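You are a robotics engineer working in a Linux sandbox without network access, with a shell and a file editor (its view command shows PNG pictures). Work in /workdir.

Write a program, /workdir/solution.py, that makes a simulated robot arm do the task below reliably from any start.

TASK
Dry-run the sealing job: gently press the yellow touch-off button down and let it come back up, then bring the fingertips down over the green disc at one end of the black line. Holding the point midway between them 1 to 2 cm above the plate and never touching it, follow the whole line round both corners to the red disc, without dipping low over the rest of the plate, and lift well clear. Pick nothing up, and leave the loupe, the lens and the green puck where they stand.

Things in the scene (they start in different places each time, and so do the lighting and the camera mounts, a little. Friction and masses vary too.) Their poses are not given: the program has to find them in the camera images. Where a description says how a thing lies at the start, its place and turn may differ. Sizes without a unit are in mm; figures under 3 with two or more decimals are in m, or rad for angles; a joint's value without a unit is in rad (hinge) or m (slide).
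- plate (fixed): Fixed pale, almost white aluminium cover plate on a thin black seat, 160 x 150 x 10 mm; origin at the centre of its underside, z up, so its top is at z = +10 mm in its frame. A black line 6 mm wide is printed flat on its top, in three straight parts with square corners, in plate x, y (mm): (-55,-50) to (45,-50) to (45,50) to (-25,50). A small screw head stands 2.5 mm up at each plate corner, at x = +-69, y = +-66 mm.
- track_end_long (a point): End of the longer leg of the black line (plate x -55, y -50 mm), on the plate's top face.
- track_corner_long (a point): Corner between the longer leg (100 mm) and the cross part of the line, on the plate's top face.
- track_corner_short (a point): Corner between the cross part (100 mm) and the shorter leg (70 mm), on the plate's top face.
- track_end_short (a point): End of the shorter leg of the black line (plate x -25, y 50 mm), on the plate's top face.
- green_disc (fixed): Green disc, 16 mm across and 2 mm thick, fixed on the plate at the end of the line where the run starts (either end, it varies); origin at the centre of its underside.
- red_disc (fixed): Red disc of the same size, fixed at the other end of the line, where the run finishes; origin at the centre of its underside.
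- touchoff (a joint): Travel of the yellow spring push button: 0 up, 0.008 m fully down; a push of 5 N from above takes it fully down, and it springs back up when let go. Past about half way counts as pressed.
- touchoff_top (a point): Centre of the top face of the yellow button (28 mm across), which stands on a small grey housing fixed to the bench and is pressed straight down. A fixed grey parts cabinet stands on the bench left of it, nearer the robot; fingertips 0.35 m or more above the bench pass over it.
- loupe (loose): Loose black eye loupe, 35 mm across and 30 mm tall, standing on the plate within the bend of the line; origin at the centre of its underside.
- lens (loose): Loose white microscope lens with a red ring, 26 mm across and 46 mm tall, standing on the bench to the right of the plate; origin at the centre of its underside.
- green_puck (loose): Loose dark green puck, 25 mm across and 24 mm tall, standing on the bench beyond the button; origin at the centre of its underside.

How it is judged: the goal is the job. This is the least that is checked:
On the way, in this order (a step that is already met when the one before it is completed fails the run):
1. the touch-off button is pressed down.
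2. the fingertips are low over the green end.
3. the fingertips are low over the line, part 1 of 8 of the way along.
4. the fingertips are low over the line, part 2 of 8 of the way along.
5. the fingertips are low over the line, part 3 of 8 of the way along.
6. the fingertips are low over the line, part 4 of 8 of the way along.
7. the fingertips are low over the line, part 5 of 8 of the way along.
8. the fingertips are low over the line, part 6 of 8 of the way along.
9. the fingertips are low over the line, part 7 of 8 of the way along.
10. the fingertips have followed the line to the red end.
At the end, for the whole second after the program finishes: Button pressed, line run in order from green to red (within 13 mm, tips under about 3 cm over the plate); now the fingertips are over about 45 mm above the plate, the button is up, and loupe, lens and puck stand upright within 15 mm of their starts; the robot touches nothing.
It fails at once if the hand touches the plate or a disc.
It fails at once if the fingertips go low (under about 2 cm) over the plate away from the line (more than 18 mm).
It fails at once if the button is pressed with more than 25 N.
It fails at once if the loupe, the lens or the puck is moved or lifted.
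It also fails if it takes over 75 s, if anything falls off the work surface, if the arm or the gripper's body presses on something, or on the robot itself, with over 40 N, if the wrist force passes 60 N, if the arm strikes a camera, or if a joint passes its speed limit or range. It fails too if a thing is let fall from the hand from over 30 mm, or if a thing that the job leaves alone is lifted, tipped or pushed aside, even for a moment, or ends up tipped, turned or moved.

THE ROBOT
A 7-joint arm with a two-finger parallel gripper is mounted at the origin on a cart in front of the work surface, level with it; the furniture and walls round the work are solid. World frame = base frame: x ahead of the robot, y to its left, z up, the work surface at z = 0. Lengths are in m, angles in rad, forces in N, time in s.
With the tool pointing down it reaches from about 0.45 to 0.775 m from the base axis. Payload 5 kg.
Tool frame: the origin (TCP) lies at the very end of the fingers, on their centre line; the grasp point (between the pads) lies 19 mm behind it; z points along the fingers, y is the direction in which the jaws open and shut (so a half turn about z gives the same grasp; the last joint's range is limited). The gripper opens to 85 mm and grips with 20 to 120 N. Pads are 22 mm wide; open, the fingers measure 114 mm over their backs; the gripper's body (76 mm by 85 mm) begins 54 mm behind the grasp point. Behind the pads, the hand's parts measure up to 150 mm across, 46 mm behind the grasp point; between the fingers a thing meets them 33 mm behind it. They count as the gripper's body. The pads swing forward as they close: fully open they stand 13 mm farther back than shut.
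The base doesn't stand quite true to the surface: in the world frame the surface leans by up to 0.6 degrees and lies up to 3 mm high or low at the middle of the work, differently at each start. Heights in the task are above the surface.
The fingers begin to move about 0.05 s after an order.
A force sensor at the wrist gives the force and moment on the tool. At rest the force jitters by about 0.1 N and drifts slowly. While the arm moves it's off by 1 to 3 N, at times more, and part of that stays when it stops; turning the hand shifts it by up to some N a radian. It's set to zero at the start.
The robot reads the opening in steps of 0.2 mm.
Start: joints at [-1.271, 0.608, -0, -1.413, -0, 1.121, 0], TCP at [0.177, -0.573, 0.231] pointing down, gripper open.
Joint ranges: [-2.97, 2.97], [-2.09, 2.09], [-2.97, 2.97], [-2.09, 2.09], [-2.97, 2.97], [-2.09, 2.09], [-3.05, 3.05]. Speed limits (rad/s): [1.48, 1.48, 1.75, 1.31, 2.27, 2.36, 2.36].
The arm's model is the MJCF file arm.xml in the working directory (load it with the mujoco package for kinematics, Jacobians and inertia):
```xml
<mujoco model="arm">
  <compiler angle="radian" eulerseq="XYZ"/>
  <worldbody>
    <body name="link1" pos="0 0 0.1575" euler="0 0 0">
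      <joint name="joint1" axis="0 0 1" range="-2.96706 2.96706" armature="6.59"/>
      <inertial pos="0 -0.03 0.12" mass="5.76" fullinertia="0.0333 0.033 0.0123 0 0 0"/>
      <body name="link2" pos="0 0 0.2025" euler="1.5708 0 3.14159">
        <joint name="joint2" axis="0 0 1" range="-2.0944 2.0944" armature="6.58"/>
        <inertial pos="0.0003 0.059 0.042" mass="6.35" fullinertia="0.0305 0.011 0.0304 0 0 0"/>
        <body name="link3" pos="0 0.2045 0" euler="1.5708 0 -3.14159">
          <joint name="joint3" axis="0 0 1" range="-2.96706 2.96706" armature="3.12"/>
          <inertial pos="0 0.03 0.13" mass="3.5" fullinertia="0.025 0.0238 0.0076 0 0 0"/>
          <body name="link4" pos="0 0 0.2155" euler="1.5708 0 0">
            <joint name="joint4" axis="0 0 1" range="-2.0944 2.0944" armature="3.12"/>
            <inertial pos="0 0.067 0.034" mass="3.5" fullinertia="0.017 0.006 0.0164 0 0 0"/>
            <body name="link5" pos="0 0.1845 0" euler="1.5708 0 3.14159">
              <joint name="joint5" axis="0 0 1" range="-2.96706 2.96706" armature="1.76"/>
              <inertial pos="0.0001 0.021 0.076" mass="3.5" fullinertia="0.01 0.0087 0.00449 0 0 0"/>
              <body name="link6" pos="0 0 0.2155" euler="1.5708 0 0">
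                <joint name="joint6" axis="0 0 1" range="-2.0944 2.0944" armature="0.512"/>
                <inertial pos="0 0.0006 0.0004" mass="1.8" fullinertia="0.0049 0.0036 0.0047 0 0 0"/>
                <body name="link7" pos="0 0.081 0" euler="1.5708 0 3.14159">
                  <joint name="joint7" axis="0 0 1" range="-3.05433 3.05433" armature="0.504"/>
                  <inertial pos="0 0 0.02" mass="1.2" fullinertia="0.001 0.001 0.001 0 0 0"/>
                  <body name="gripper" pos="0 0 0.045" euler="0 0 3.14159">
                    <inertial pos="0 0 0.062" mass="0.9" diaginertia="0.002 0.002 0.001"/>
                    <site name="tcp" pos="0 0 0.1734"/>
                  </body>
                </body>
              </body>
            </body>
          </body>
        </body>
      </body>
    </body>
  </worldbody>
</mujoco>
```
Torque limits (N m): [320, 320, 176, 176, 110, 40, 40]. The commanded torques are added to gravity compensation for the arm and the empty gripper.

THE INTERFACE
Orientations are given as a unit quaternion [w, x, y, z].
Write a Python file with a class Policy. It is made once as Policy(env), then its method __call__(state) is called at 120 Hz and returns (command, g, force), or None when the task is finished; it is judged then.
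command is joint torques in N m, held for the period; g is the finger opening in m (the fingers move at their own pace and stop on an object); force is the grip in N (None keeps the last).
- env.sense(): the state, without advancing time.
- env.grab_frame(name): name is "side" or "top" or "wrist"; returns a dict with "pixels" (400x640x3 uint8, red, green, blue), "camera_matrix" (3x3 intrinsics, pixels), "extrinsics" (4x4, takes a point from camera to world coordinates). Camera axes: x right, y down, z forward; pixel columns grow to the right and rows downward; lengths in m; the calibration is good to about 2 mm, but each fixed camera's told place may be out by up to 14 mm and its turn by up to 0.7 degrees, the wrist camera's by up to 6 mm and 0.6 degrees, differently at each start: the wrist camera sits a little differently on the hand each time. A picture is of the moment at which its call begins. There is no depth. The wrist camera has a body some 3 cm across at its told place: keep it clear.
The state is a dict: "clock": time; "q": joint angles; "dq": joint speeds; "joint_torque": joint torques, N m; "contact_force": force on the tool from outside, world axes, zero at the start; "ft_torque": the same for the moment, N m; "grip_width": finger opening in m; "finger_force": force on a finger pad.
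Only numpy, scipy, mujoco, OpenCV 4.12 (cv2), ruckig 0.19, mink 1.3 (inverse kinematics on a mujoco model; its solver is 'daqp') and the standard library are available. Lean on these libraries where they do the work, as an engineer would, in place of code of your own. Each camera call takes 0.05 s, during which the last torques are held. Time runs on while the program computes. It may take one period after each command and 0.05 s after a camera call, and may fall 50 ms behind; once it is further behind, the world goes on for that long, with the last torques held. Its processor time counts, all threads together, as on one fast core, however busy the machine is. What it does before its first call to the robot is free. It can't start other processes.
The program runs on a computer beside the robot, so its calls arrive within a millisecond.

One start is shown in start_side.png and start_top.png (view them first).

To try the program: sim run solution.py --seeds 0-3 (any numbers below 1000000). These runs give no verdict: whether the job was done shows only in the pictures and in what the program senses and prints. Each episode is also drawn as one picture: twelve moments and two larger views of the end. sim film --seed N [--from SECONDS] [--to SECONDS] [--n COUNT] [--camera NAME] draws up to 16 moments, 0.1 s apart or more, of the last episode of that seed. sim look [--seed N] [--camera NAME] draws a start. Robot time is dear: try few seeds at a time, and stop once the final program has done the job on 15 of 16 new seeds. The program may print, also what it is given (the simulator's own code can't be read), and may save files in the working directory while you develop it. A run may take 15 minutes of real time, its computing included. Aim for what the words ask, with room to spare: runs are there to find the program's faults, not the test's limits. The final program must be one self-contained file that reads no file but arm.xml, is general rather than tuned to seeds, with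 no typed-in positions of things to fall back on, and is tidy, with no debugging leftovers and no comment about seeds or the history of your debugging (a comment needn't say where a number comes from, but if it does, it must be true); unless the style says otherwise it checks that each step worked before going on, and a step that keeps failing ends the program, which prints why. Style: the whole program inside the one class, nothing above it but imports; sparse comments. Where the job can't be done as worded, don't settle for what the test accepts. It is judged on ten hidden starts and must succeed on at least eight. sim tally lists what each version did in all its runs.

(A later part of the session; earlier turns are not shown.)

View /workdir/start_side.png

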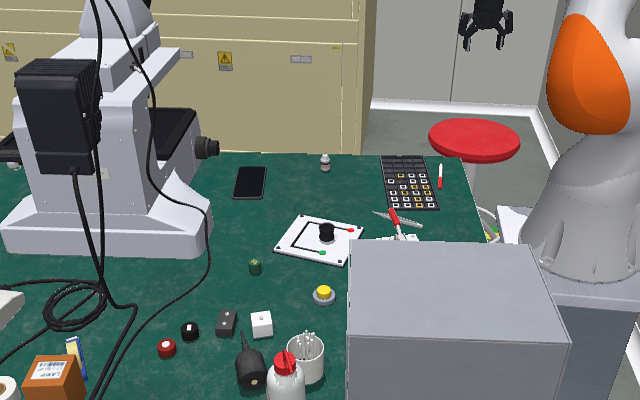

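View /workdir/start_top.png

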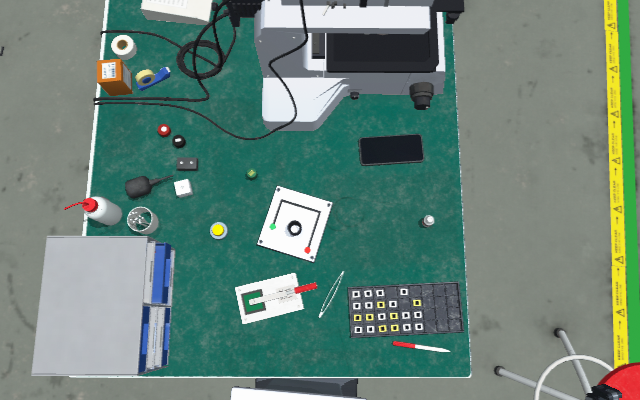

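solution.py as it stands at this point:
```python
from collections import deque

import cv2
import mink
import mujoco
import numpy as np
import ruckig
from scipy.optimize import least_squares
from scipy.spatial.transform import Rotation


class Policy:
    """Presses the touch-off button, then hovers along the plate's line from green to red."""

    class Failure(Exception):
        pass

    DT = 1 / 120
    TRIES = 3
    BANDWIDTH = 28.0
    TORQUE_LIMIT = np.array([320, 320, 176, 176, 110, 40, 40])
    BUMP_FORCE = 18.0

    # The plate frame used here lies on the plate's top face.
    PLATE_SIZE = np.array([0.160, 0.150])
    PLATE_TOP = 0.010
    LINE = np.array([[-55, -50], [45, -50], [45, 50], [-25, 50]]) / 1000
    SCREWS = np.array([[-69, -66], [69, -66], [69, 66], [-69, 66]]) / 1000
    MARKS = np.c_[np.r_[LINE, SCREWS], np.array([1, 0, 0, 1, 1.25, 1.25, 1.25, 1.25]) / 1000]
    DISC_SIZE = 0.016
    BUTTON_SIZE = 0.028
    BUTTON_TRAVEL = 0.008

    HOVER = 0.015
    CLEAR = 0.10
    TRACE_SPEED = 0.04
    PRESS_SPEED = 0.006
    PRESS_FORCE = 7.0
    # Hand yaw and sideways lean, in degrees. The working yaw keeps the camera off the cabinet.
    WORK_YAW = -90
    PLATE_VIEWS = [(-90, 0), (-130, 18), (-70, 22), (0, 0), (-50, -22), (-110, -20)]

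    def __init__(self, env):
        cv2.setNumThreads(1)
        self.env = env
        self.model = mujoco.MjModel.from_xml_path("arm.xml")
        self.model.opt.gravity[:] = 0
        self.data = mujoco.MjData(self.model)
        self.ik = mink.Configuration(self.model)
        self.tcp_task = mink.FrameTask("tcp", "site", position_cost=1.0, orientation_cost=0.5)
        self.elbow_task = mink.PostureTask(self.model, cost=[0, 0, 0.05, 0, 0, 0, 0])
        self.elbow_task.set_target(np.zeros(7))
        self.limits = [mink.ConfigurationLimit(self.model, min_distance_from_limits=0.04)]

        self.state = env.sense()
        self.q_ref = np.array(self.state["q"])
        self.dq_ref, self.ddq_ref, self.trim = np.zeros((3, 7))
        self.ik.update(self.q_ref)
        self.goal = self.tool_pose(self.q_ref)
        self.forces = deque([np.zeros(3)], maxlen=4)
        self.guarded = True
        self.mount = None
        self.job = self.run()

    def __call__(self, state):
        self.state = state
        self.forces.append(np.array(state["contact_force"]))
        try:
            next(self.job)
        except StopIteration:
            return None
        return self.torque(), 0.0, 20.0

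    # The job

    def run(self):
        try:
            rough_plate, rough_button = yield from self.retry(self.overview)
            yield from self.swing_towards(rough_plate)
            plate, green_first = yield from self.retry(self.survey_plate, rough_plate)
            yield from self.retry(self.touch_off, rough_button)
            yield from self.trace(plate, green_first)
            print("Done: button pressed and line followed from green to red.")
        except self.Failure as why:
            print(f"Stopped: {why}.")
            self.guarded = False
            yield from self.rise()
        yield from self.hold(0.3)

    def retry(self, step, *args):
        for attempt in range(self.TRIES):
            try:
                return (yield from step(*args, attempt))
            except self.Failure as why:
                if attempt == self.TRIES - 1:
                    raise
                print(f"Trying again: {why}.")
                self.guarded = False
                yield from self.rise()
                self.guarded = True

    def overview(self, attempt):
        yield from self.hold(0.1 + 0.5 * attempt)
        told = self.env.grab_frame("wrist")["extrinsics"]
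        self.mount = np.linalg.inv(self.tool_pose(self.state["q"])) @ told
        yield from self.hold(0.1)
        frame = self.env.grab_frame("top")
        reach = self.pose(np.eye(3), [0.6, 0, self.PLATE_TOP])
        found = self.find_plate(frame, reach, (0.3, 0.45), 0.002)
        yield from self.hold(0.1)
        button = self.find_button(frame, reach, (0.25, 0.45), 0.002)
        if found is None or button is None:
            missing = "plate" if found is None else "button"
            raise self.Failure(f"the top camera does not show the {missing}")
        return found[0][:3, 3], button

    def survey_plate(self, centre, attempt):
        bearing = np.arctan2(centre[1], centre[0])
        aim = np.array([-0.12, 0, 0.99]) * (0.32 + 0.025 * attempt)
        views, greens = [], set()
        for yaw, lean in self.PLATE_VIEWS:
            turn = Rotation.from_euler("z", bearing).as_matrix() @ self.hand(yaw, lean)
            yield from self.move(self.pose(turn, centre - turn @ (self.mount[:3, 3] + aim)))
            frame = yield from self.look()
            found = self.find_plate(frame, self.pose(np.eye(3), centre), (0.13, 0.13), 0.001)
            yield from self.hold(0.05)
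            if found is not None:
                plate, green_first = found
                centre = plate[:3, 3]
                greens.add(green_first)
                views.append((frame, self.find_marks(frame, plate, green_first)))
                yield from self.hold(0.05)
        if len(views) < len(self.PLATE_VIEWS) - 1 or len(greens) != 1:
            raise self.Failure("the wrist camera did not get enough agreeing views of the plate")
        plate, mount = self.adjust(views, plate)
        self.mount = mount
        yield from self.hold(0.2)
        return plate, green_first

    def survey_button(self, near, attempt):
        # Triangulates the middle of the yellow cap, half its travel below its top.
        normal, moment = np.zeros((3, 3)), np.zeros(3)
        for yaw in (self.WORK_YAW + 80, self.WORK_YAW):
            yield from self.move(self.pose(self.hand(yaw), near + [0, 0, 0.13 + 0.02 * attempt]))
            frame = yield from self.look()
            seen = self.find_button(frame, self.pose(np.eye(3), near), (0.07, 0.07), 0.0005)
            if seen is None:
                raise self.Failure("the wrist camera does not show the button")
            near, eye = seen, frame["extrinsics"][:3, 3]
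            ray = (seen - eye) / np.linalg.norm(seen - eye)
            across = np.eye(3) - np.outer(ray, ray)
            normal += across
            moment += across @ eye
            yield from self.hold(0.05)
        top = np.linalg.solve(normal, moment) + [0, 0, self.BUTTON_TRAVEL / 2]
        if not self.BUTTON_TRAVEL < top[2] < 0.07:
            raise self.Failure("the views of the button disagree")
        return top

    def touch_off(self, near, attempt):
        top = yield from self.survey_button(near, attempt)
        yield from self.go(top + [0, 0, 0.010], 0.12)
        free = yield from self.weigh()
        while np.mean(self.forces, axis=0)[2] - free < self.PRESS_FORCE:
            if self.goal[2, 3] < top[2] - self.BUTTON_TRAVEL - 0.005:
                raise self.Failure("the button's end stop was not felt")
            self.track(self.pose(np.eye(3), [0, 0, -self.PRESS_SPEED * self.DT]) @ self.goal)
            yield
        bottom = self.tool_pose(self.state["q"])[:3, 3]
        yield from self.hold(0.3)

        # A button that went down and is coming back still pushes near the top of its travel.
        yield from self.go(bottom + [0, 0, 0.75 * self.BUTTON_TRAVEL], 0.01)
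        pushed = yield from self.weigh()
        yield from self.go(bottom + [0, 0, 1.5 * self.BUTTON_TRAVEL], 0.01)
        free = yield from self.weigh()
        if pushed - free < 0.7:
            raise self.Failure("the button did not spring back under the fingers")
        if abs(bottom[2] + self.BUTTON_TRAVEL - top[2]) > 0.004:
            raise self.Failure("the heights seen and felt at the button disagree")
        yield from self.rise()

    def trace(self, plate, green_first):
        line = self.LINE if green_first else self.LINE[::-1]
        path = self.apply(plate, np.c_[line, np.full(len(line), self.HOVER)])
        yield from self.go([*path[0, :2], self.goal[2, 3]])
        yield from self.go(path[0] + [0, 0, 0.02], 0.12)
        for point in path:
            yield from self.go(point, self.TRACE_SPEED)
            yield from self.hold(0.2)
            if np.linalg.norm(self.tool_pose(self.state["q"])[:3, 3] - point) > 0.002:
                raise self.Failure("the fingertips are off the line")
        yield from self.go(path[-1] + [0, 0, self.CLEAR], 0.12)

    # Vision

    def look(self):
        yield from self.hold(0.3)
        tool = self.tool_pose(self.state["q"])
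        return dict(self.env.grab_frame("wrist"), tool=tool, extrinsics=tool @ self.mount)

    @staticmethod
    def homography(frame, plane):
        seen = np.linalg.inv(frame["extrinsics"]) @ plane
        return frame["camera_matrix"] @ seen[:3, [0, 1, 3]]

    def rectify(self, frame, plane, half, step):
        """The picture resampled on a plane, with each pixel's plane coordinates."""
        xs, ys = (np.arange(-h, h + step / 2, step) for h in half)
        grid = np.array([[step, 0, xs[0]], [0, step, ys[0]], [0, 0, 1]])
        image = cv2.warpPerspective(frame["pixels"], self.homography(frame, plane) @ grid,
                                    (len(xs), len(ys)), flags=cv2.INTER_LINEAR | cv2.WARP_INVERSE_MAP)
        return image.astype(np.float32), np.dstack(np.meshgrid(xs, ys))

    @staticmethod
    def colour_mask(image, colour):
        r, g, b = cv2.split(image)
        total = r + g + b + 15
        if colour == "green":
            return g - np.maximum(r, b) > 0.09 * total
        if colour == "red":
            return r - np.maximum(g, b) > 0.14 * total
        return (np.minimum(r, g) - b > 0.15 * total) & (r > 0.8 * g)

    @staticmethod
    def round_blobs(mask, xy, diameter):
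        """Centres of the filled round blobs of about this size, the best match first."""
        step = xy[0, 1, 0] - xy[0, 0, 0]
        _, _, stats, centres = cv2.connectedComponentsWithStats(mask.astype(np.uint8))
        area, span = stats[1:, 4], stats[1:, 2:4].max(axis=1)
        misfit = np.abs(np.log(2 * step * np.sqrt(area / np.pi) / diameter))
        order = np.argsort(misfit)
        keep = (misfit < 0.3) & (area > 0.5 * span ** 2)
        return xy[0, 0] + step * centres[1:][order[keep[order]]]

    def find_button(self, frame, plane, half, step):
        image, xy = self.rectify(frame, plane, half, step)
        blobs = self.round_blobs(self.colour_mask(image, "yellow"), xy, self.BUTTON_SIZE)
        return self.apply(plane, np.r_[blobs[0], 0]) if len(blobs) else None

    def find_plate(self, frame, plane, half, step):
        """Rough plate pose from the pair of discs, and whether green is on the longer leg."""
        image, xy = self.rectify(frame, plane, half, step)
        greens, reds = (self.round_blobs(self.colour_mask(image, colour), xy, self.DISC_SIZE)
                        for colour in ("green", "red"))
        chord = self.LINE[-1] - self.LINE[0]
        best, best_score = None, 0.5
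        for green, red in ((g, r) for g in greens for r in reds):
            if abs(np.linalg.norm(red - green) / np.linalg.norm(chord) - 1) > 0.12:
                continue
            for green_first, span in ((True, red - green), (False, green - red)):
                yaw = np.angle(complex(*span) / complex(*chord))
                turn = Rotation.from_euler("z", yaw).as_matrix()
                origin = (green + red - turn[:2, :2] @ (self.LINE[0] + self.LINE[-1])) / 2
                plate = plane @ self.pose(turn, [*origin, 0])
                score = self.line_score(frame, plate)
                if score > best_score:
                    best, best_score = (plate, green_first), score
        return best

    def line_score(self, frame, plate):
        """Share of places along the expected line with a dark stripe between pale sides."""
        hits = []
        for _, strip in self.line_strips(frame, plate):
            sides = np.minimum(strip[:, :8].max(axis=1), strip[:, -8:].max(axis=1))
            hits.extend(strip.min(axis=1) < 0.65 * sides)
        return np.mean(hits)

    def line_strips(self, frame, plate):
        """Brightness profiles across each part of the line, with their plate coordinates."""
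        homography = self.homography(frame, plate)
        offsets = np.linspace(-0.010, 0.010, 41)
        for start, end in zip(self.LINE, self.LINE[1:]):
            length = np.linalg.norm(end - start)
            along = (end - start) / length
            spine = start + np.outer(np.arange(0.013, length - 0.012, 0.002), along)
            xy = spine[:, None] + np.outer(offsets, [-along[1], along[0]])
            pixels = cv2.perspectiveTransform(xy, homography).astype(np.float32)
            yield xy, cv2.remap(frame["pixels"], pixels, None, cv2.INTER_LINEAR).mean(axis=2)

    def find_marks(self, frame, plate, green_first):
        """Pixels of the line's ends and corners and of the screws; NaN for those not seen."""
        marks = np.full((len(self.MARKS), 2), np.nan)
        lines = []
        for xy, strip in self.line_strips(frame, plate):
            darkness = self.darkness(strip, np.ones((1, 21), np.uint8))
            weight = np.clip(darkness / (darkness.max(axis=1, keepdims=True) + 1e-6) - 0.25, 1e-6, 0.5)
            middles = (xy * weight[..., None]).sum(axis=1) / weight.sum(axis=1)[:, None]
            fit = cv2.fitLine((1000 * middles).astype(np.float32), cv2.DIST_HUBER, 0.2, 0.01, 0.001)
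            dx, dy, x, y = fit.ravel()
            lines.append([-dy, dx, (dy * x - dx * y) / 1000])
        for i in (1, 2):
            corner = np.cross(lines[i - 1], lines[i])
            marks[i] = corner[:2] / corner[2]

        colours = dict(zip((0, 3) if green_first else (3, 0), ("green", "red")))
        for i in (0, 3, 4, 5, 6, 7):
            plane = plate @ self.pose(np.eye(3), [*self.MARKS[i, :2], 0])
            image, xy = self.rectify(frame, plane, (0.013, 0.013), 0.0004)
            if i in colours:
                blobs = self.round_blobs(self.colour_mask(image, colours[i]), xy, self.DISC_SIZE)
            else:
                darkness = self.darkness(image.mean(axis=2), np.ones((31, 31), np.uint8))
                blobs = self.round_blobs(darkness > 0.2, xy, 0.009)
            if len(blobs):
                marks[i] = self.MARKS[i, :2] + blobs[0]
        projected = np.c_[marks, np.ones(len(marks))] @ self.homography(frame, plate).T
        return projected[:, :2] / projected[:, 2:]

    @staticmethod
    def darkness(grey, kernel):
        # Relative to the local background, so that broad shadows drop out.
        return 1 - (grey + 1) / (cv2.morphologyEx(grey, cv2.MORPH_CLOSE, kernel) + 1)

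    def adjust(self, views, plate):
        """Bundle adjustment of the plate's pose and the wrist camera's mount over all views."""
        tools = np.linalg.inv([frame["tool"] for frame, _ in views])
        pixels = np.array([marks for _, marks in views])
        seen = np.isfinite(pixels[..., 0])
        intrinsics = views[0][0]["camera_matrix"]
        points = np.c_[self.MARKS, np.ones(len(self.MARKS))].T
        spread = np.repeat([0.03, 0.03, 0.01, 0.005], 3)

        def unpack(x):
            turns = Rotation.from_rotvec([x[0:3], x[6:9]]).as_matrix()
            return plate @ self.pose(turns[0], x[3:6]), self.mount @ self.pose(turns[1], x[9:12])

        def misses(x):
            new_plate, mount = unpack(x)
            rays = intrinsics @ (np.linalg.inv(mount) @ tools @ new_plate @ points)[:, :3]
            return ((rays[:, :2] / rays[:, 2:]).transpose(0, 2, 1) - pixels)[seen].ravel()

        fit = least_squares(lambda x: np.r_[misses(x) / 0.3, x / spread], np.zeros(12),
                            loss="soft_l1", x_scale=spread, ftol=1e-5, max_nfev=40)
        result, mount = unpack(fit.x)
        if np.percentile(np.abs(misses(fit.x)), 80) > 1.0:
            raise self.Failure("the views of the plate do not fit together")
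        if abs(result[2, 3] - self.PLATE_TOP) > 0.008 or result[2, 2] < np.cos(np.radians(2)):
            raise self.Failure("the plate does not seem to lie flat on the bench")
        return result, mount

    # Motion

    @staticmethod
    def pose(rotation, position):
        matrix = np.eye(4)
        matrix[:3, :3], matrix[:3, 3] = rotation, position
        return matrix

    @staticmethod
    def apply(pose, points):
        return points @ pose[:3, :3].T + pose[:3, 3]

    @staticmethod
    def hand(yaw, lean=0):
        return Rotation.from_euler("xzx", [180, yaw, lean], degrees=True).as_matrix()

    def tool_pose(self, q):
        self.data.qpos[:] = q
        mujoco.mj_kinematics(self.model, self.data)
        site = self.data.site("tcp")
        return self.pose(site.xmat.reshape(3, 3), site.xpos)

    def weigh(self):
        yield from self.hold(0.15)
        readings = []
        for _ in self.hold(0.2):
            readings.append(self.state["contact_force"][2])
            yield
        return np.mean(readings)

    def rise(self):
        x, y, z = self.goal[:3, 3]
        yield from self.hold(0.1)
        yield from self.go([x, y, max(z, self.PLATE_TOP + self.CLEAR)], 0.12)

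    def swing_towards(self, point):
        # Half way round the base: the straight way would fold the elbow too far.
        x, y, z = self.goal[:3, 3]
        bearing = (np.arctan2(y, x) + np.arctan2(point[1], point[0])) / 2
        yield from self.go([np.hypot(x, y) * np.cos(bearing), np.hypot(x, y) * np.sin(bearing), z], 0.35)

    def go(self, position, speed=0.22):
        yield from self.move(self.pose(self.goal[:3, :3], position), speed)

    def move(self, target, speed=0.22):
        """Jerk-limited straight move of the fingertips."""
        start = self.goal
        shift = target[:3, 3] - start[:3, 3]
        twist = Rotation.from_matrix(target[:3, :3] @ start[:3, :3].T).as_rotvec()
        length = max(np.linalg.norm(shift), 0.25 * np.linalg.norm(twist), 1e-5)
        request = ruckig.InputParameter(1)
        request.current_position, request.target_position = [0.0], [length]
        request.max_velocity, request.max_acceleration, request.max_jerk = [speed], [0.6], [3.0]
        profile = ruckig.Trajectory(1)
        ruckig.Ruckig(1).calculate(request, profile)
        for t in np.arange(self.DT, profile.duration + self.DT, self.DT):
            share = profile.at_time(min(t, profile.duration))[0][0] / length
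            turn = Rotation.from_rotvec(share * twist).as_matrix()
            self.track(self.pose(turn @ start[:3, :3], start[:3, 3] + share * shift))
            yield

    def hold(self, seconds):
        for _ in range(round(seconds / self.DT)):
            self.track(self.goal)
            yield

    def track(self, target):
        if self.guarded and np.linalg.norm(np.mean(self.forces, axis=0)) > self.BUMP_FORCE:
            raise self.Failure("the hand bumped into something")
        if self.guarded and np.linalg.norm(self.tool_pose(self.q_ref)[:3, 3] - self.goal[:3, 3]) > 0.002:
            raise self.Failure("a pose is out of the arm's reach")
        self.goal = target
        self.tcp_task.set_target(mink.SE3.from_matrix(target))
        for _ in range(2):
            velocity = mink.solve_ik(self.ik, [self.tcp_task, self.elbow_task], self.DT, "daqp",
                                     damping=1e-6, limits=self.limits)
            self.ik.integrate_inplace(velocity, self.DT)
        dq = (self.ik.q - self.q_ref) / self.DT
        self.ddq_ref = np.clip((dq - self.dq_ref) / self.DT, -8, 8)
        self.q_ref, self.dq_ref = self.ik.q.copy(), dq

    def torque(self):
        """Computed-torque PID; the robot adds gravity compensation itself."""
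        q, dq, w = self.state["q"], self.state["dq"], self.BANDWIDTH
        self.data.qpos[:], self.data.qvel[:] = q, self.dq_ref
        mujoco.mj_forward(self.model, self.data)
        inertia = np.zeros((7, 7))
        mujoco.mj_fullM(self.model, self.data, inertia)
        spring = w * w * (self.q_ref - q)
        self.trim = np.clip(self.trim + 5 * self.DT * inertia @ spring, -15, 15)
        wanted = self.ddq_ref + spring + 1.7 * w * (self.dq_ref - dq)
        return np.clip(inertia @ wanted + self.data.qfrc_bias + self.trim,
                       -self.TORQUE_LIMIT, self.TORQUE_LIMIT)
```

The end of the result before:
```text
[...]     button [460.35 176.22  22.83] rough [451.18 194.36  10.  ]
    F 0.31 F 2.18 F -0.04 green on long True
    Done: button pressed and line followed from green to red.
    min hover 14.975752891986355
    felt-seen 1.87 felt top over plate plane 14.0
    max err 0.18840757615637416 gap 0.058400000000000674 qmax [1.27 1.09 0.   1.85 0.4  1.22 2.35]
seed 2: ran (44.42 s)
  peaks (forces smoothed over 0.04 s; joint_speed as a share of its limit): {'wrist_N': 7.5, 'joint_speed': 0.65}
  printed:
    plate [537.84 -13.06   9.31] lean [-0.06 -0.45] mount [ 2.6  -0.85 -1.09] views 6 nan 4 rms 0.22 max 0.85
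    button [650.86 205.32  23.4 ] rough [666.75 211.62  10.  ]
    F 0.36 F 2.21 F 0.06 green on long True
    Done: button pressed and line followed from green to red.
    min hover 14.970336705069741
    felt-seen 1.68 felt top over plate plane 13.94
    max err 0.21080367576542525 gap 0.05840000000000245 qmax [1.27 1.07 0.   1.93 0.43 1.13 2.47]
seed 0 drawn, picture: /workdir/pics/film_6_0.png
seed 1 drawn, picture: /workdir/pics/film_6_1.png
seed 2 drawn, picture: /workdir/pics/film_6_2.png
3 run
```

```bash
cd /workdir; sim film --seed 0 --from 20 --to 43 --n 16; cat > dev/c.py <<'E'
import pickle,numpy as np,cv2,glob,sys
sys.path.insert(0,'.'); from solution import Policy
np.set_printoptions(precision=3,suppress=True)
fr=pickle.load(open('dev/p0.pkl','rb'))
def tri(obs):
    A=np.zeros((3,3));B=np.zeros(3)
    for f,uv in obs:
        d=f['extrinsics'][:3,:3]@np.linalg.solve(f['camera_matrix'],[*uv,1]);d/=np.linalg.norm(d);Q=np.eye(3)-np.outer(d,d);A+=Q;B+=Q@f['extrinsics'][:3,3]
    return np.linalg.solve(A,B)
print('cabinet corner',tri([(fr['top'],(148,241)),(fr['side'],(354,233.5))]))
p=Policy.__new__(Policy);ims=[]
for n in sorted(glob.glob('dev/r_*.pkl')):
    r=pickle.load(open(n,'rb'))
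    if 'plate' not in r: continue
    f=r['views'][0][0];f=dict(f,extrinsics=f['tool']@r['mount'])
    im,xy=p.rectify(f,r['plate'],(.085,.08),.0005);im=im.astype(np.uint8)[...,::-1].copy()
    X=p.apply(np.linalg.inv(r['plate']),r['log'][:,1:4]);X=X[(X[:,2]<.03)&(abs(X[:,:2]).max(1)<.085)]
    for x in X[::6]: cv2.circle(im,tuple(np.round((x[:2]+[.085,.08])/.0005).astype(int)),1,(255,255,0),-1)
    top,xy=p.rectify(f,r['plate']@p.pose(np.eye(3),[0,0,.015]),(.04,.036),.0005);g=top.mean(2);m=(g<.55*np.percentile(g,60)).astype(np.uint8)
    k,l,st,c=cv2.connectedComponentsWithStats(m);k=1+np.argmax(st[1:,4]);print(n,'loupe',(xy[0,0]+.0005*(st[k,:2]+st[k,2:4]/2))*1e3, 'btn',r.get('top'))
    ims.append(im)
while len(ims)%4: ims.append(0*ims[0])
cv2.imwrite('pics/m.png',np.vstack([np.hstack(ims[i:i+4]) for i in range(0,len(ims),4)]))
E
python dev/c.py; ls pics
```

View /workdir/pics/film_6_0.png

View /workdir/pics/m.png

```text
picture: /workdir/pics/part_0_0.png
cabinet corner [0.455 0.348 0.224]
dev/r_537_-13.pkl loupe [-21.    0.5] btn [0.651 0.205 0.023]
dev/r_571_-18.pkl loupe [-22.    5.5] btn [0.512 0.237 0.026]
dev/r_632_10.pkl loupe [-16.    -1.25] btn [0.46  0.176 0.023]
film_3_1.png
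film_6_0.png
film_6_1.png
film_6_2.png
look_1.png
look_2.png
look_3.png
look_4.png
look_5.png
look_6.png
look_7.png
m.png
part_0_0.png
```

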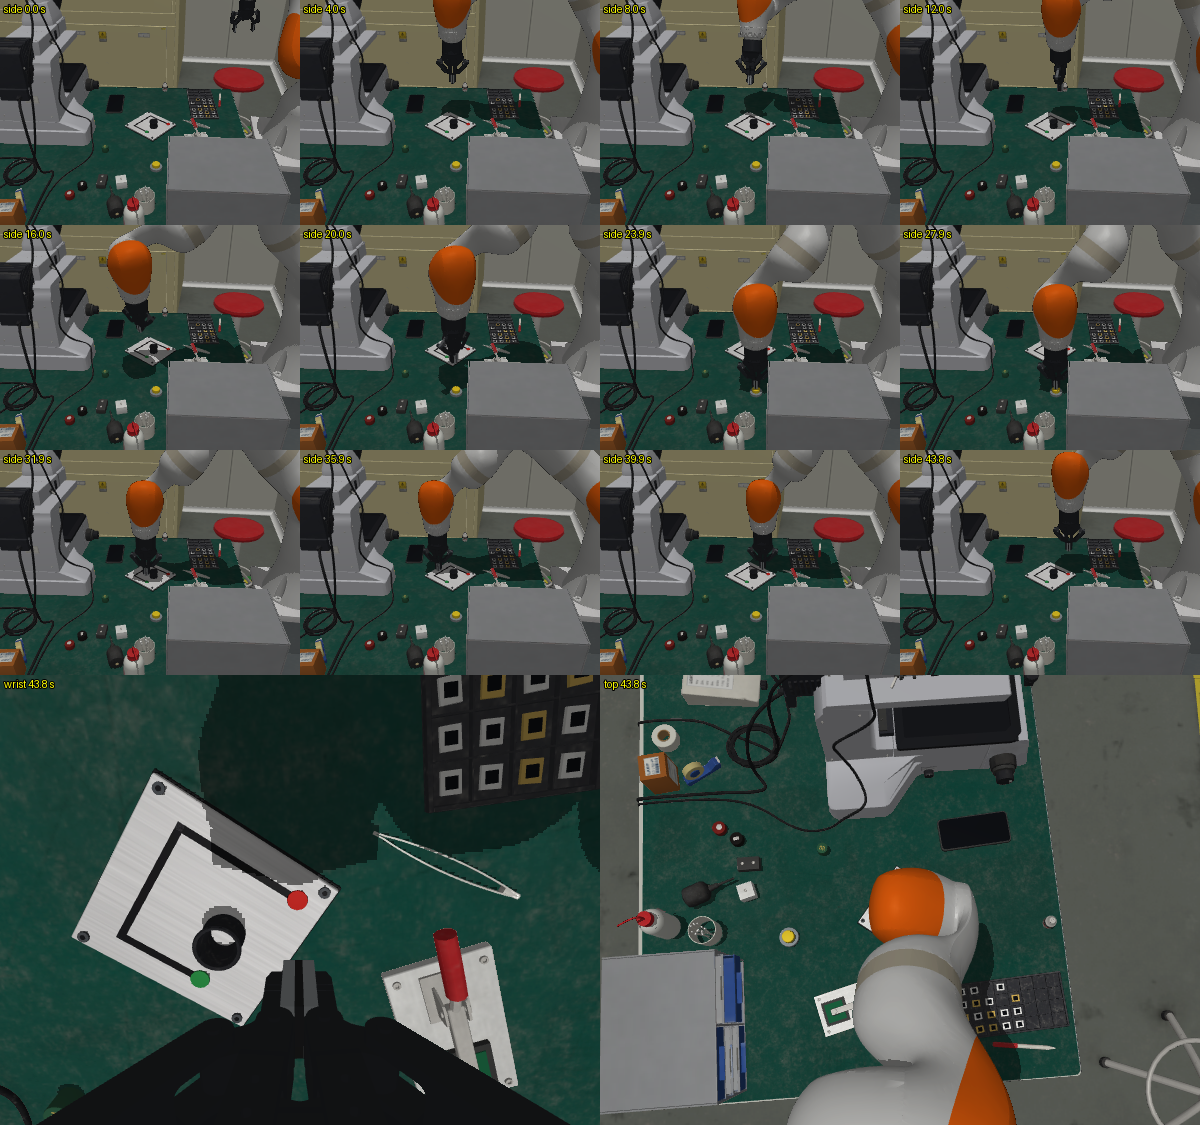

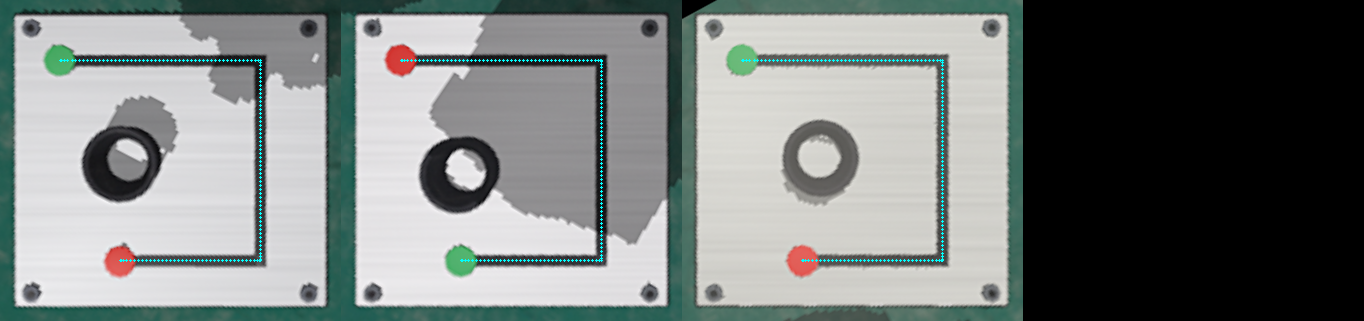

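```bash
cd /workdir; python - <<'E'
s=open('solution.py').read()
def rep(a,b):
    global s
    assert s.count(a)==1,a
    s=s.replace(a,b)
rep("    PLATE_SIZE = np.array([0.160, 0.150])\n","")
rep("    BUTTON_TRAVEL = 0.008\n","    BUTTON_TRAVEL = 0.008\n    CAP_HEIGHT = 0.012\n")
rep("        # Triangulates the middle of the yellow cap, half its travel below its top.\n",'        """Top of the button, from the triangulated middle of its yellow cap."""\n')
rep('''        for yaw in (self.WORK_YAW + 80, self.WORK_YAW):
            yield from self.move(self.pose(self.hand(yaw), near + [0, 0, 0.13 + 0.02 * attempt]))
''','''        for yaw, aside in self.BUTTON_VIEWS:
            yield from self.move(self.pose(self.hand(yaw), near + [0, aside, 0.13 + 0.02 * attempt]))
''')
rep("self.BUTTON_TRAVEL / 2]","self.CAP_HEIGHT / 2]")
rep('''    # Hand yaw and sideways lean, in degrees. The working yaw keeps the camera off the cabinet.
    WORK_YAW = -90
''','''    # Hand yaw and sideways lean, in degrees.
''')
rep('''(-110, -20)]
''','''(-110, -20)]
    # Hand yaw and leftward offset. The last yaw is kept for the work: camera away from the cabinet.
    BUTTON_VIEWS = [(0, -0.04), (-90, 0)]
''')
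rep('''        plate, mount = self.adjust(views, plate)
        self.mount = mount
''','''        plate, self.mount = self.adjust(views, plate)
        print(f"Plate top at {plate[:3, 3].round(4)}, normal {plate[:3, 2].round(4)}, {len(views)} views.")
''')
rep('''disagree")
        yield from self.rise()
''','''disagree")
        print(f"Button seen at {top.round(4)}, pressed to z = {bottom[2]:.4f} and back up.")
        yield from self.rise()
''')
open('solution.py','w').write(s)
E
sim run solution.py --seeds 100-103
```

```text
seed 100: ran (44.9 s)
  peaks (forces smoothed over 0.04 s; joint_speed as a share of its limit): {'wrist_N': 7.25, 'joint_speed': 0.61}
  printed:
    Plate top at [0.5895 0.0216 0.0093], normal [4.9e-03 5.0e-04 1.0e+00], 6 views.
    Button seen at [0.5998 0.2496 0.0228], pressed to z = 0.0151 and back up.
    Done: button pressed and line followed from green to red.
seed 101: ran (44.99 s)
  peaks (forces smoothed over 0.04 s; joint_speed as a share of its limit): {'wrist_N': 8.72, 'joint_speed': 0.61}
  printed:
    Plate top at [ 0.6003 -0.0031  0.0081], normal [-0.0096  0.0019  1.    ], 6 views.
    Button seen at [0.5569 0.1782 0.0212], pressed to z = 0.0130 and back up.
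    Done: button pressed and line followed from green to red.
seed 102: ran (44.66 s)
  peaks (forces smoothed over 0.04 s; joint_speed as a share of its limit): {'wrist_N': 7.96, 'joint_speed': 0.63}
  printed:
    Plate top at [ 0.5661 -0.0223  0.0081], normal [-7.0e-04 -6.7e-03  1.0e+00], 6 views.
    Button seen at [0.5704 0.1224 0.023 ], pressed to z = 0.0150 and back up.
    Done: button pressed and line followed from green to red.
seed 103: ran (45.11 s)
  peaks (forces smoothed over 0.04 s; joint_speed as a share of its limit): {'wrist_N': 8.44, 'joint_speed': 0.61}
  printed:
    Plate top at [ 0.5802 -0.1594  0.0074], normal [-4.e-03 -8.e-04  1.e+00], 6 views.
    Button seen at [0.5302 0.209  0.0212], pressed to z = 0.0135 and back up.
    Done: button pressed and line followed from green to red.
seed 100 drawn, picture: /workdir/pics/film_10_100.png
seed 101 drawn, picture: /workdir/pics/film_10_101.png
seed 102 drawn, picture: /workdir/pics/film_10_102.png
seed 103 drawn, picture: /workdir/pics/film_10_103.png
4 run
```

```bash
cd /workdir; sim run solution.py --seeds 104-109 | tee dev/o1.txt
```

View /workdir/pics/film_10_103.png

```text
seed 104: ran (44.68 s)
  peaks (forces smoothed over 0.04 s; joint_speed as a share of its limit): {'wrist_N': 7.94, 'joint_speed': 0.65}
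  printed:
    Plate top at [ 0.5399 -0.0057  0.0096], normal [ 0.0057 -0.0065  1.    ], 6 views.
    Button seen at [0.5247 0.2802 0.0247], pressed to z = 0.0171 and back up.
    Done: button pressed and line followed from green to red.
seed 105: ran (44.46 s)
  peaks (forces smoothed over 0.04 s; joint_speed as a share of its limit): {'wrist_N': 7.87, 'joint_speed': 0.61}
  printed:
    Plate top at [0.6087 0.0207 0.0123], normal [ 5.7e-03 -9.0e-04  1.0e+00], 6 views.
    Button seen at [0.619  0.2189 0.0259], pressed to z = 0.0184 and back up.
    Done: button pressed and line followed from green to red.
seed 106: ran (44.35 s)
  peaks (forces smoothed over 0.04 s; joint_speed as a share of its limit): {'wrist_N': 7.69, 'joint_speed': 0.62}
  printed:
    Plate top at [ 0.5727 -0.0292  0.0097], normal [-0.0072 -0.0045  1.    ], 6 views.
    Button seen at [0.6269 0.1495 0.025 ], pressed to z = 0.0171 and back up.
    Done: button pressed and line followed from green to red.
seed 107: ran (44.75 s)
  peaks (forces smoothed over 0.04 s; joint_speed as a share of its limit): {'wrist_N': 9.57, 'joint_speed': 0.61}
  printed:
    Plate top at [ 0.5762 -0.1446  0.01  ], normal [0.0033 0.0015 1.    ], 6 views.
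    Button seen at [0.5285 0.1679 0.023 ], pressed to z = 0.0152 and back up.
    Done: button pressed and line followed from green to red.
seed 108: ran (45.03 s)
  peaks (forces smoothed over 0.04 s; joint_speed as a share of its limit): {'wrist_N': 8.15, 'joint_speed': 0.61}
  printed:
    Plate top at [ 0.5724 -0.1584  0.0116], normal [-0.0081 -0.0044  1.    ], 6 views.
    Button seen at [0.623  0.1486 0.0269], pressed to z = 0.0195 and back up.
    Done: button pressed and line followed from green to red.
seed 109: ran (45.04 s)
  peaks (forces smoothed over 0.04 s; joint_speed as a share of its limit): {'wrist_N': 7.51, 'joint_speed': 0.61}
  printed:
    Plate top at [ 0.5921 -0.0671  0.0129], normal [-0.0052  0.0087  0.9999], 6 views.
    Button seen at [0.689  0.1846 0.0247], pressed to z = 0.0172 and back up.
    Done: button pressed and line followed from green to red.
seed 104 drawn, picture: /workdir/pics/film_16_104.png
seed 105 drawn, picture: /workdir/pics/film_16_105.png
seed 106 drawn, picture: /workdir/pics/film_16_106.png
seed 107 drawn, picture: /workdir/pics/film_16_107.png
seed 108 drawn, picture: /workdir/pics/film_16_108.png
seed 109 drawn, picture: /workdir/pics/film_16_109.png
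6 run
```

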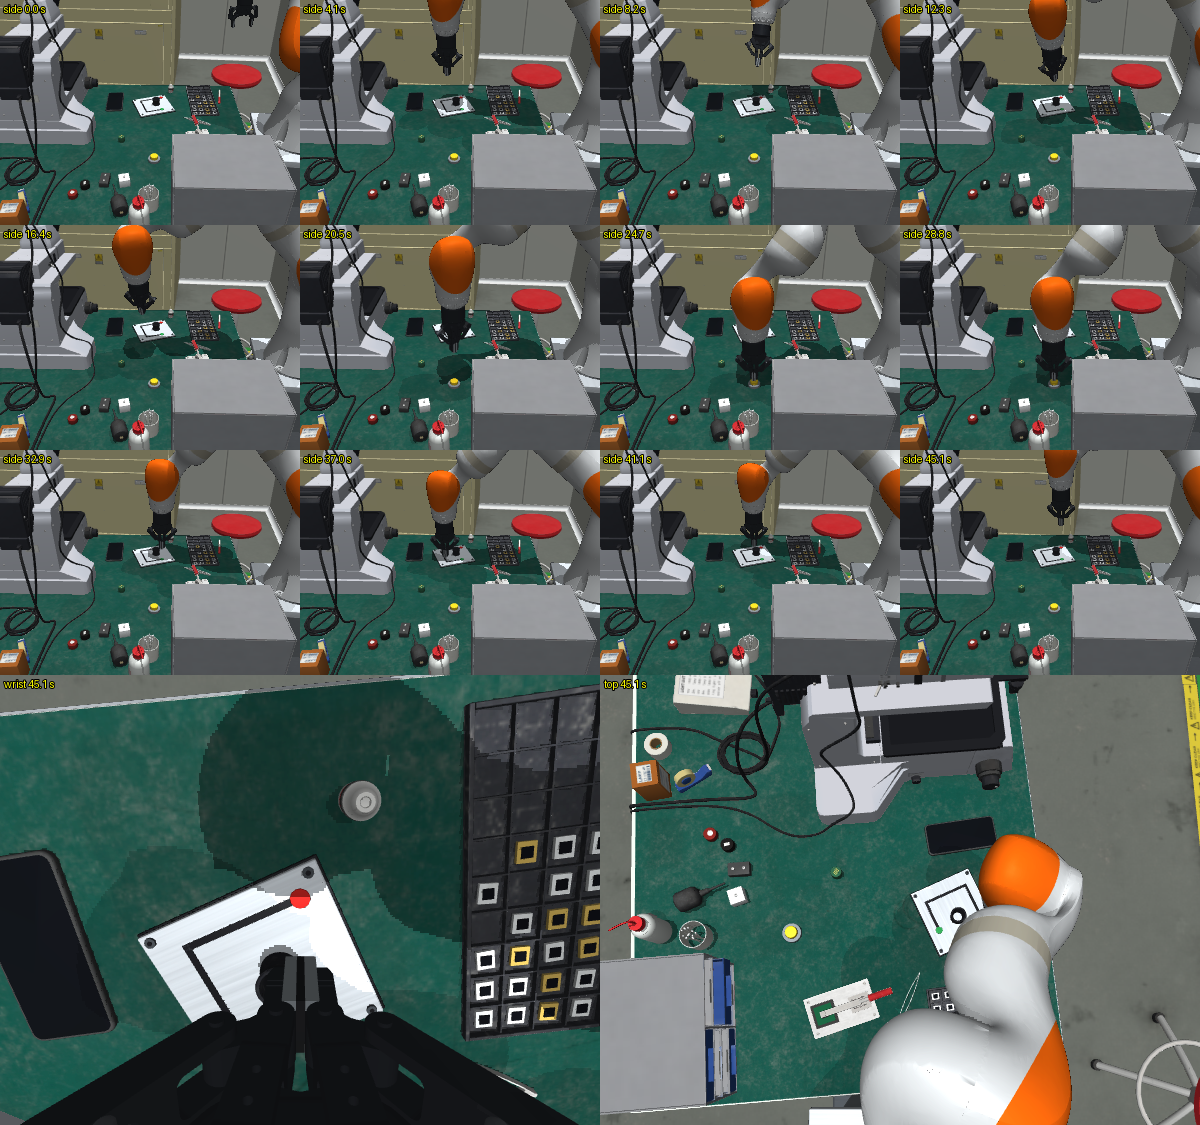

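```bash
cd /workdir; sim film --seed 104 --from 19 --to 30 --n 12 --camera top; sim run solution.py --seeds 110-115 | tee dev/o2.txt; sim tally
```

View /workdir/pics/film_16_104.png

```text
picture: /workdir/pics/part_1_104.png
seed 110: ran (44.54 s)
  peaks (forces smoothed over 0.04 s; joint_speed as a share of its limit): {'wrist_N': 7.9, 'joint_speed': 0.63}
  printed:
    Plate top at [ 0.5539 -0.0978  0.0101], normal [-0.0063 -0.0029  1.    ], 6 views.
    Button seen at [0.5113 0.1424 0.0248], pressed to z = 0.0161 and back up.
    Done: button pressed and line followed from green to red.
seed 111: ran (45.28 s)
  peaks (forces smoothed over 0.04 s; joint_speed as a share of its limit): {'wrist_N': 8.38, 'joint_speed': 0.58}
  printed:
    Plate top at [ 0.6099 -0.2005  0.0129], normal [-1.0e-04  3.3e-03  1.0e+00], 6 views.
    Button seen at [0.7069 0.1044 0.0257], pressed to z = 0.0176 and back up.
    Done: button pressed and line followed from green to red.
seed 112: ran (44.94 s)
  peaks (forces smoothed over 0.04 s; joint_speed as a share of its limit): {'wrist_N': 8.68, 'joint_speed': 0.63}
  printed:
    Plate top at [ 0.5798 -0.0162  0.0073], normal [-0.0059  0.0051  1.    ], 6 views.
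    Button seen at [0.4609 0.2259 0.0198], pressed to z = 0.0116 and back up.
    Done: button pressed and line followed from green to red.
seed 113: ran (45.54 s)
  peaks (forces smoothed over 0.04 s; joint_speed as a share of its limit): {'wrist_N': 8.72, 'joint_speed': 0.6}
  printed:
    Plate top at [ 0.5888 -0.2105  0.0116], normal [ 0.0026 -0.0039  1.    ], 6 views.
    Button seen at [0.6267 0.1867 0.0268], pressed to z = 0.0189 and back up.
    Done: button pressed and line followed from green to red.
seed 114: ran (45.19 s)
  peaks (forces smoothed over 0.04 s; joint_speed as a share of its limit): {'wrist_N': 8.66, 'joint_speed': 0.63}
  printed:
    Plate top at [ 0.5635 -0.0118  0.0081], normal [-0.0041  0.0017  1.    ], 6 views.
    Button seen at [0.5774 0.2523 0.0201], pressed to z = 0.0127 and back up.
    Done: button pressed and line followed from green to red.
seed 115: ran (44.89 s)
  peaks (forces smoothed over 0.04 s; joint_speed as a share of its limit): {'wrist_N': 7.94, 'joint_speed': 0.58}
  printed:
    Plate top at [ 0.6564 -0.0037  0.0085], normal [0.0045 0.0014 1.    ], 6 views.
    Button seen at [0.4874 0.1076 0.0228], pressed to z = 0.0149 and back up.
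    Done: button pressed and line followed from green to red.
seed 110 drawn, picture: /workdir/pics/film_22_110.png
seed 111 drawn, picture: /workdir/pics/film_22_111.png
seed 112 drawn, picture: /workdir/pics/film_22_112.png
seed 113 drawn, picture: /workdir/pics/film_22_113.png
seed 114 drawn, picture: /workdir/pics/film_22_114.png
seed 115 drawn, picture: /workdir/pics/film_22_115.png
6 run
version 1, dev/p0.py: 1 runs, on seeds 1; peak wrist force 0 N, highest fall 0 mm, largest shift of a thing to be left alone 0 mm
version 2, dev/p1.py: 1 runs, on seeds 1; peak wrist force 0 N, highest fall 0 mm, largest shift of a thing to be left alone 0 mm
version 3, dev/p1.py: 1 runs, on seeds 1; peak wrist force 8 N, highest fall 0 mm, largest shift of a thing to be left alone 0 mm
version 4, dev/logged.py: 3 runs, on seeds 0-2; peak wrist force 9 N, highest fall 0 mm, largest shift of a thing to be left alone 0 mm
version 5, solution.py as it stands: 16 runs, on seeds 100-115; peak wrist force 10 N, highest fall 0 mm, largest shift of a thing to be left alone 0 mm
```

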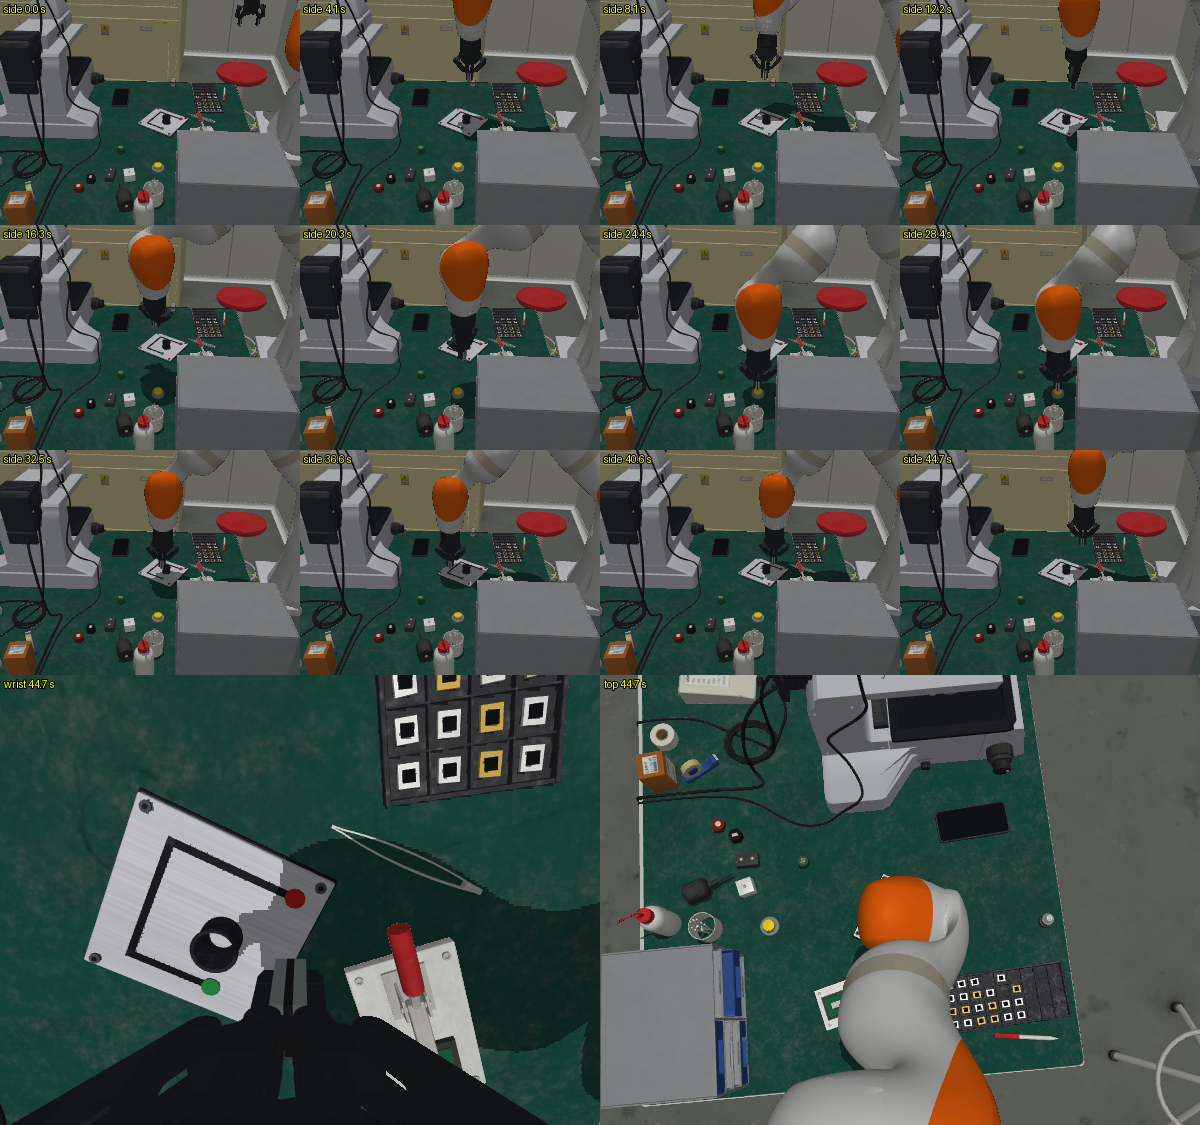

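```bash
cd /workdir; python - <<'E'
import cv2,glob,numpy as np
ims=[cv2.resize(cv2.imread(glob.glob(f'pics/film_*_{s}.png')[0])[675:,:600],(400,300)) for s in range(100,116)]
cv2.imwrite('pics/m.png',np.vstack([np.hstack(ims[i:i+4]) for i in range(0,16,4)]))
E
grep -n '#' solution.py; head -12 solution.py; rm -rf __pycache__
```

View /workdir/pics/m.png

View /workdir/pics/part_1_104.png

```text
24:    # The plate frame used here lies on the plate's top face.
39:    # Hand yaw and sideways lean, in degrees.
41:    # Hand yaw and leftward offset. The last yaw is kept for the work: camera away from the cabinet.
75:    # The job
173:        # A button that went down and is coming back still pushes near the top of its travel.
197:    # Vision
314:        # Relative to the local background, so that broad shadows drop out.
344:    # Motion
380:        # Half way round the base: the straight way would fold the elbow too far.
from collections import deque

import cv2
import mink
import mujoco
import numpy as np
import ruckig
from scipy.optimize import least_squares
from scipy.spatial.transform import Rotation


class Policy:
```

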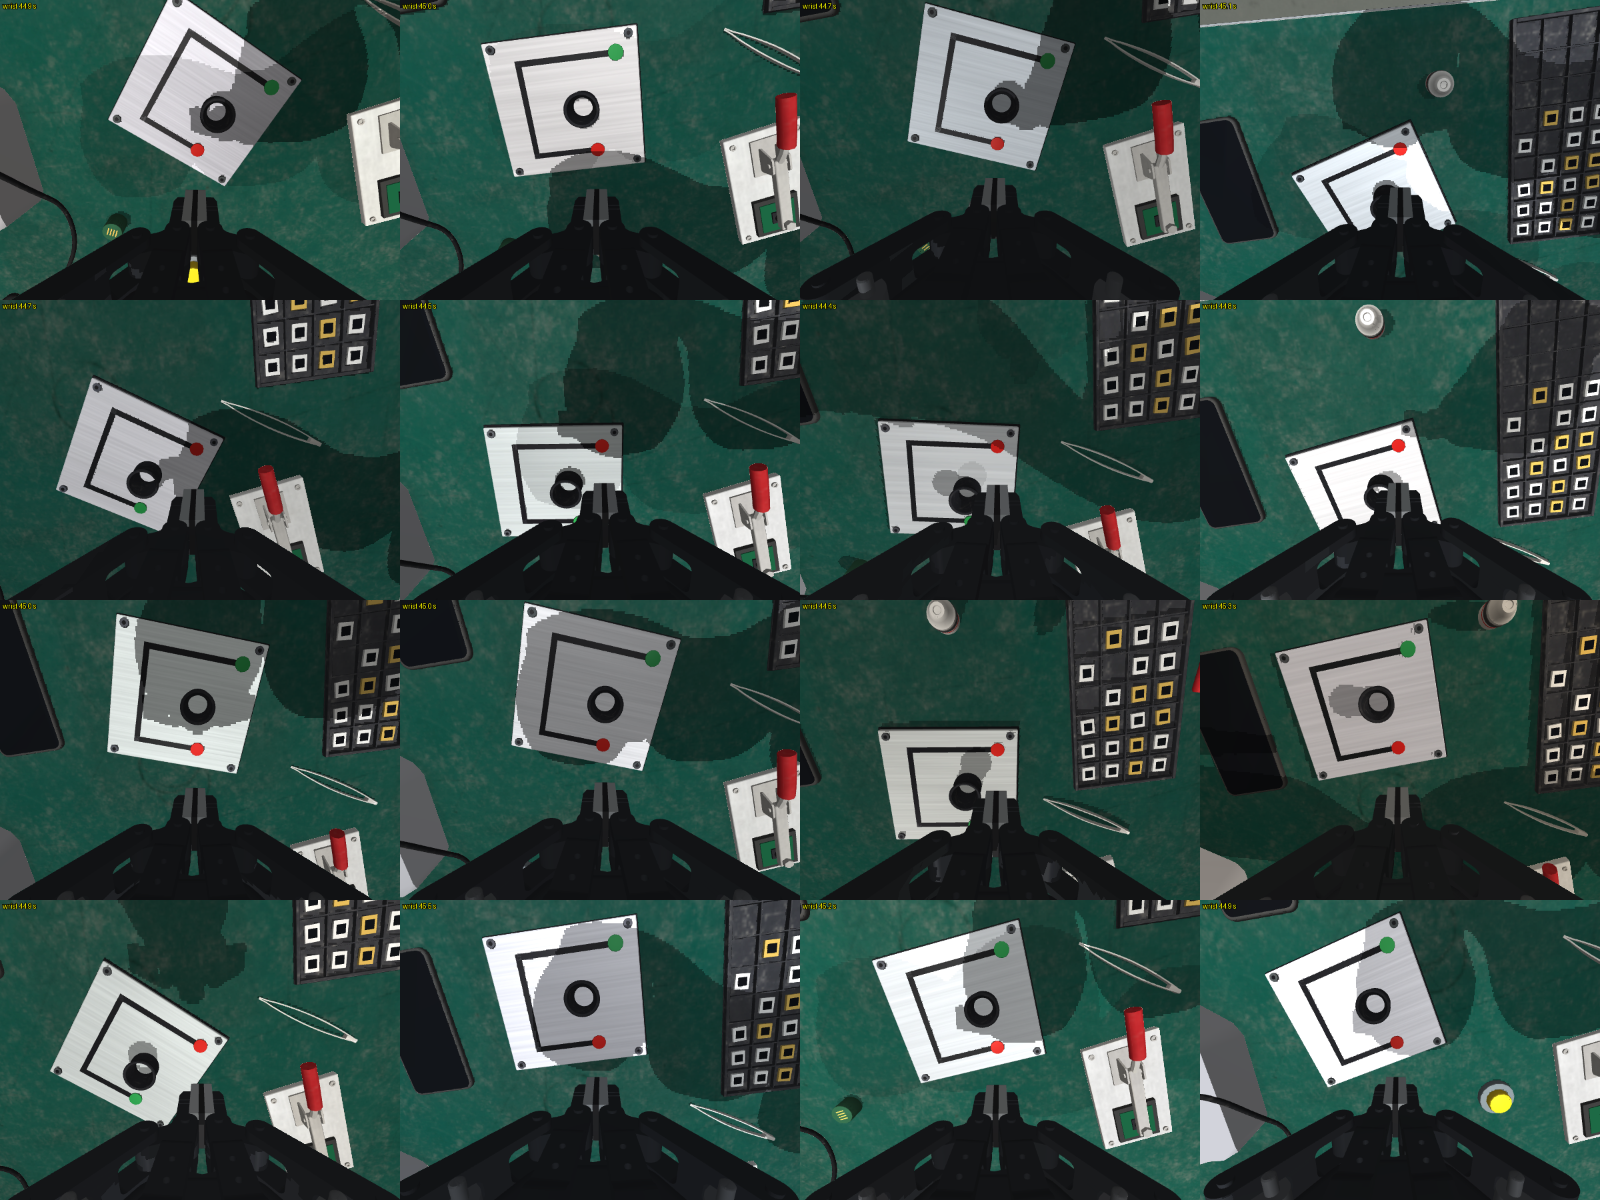

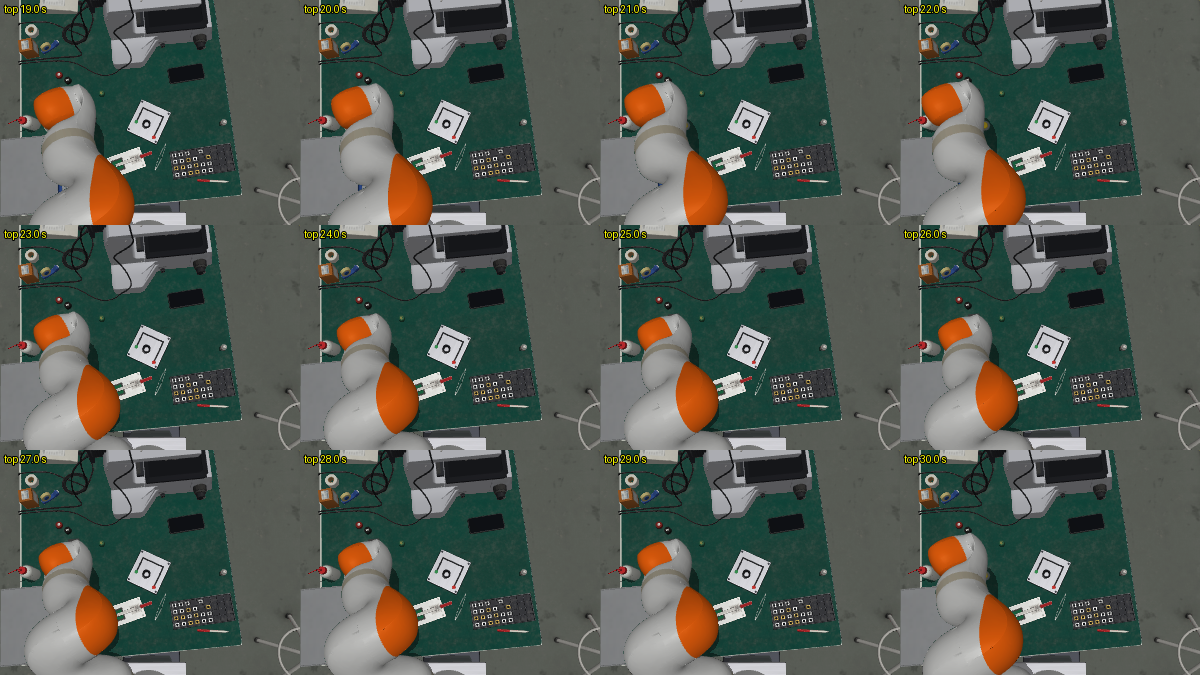

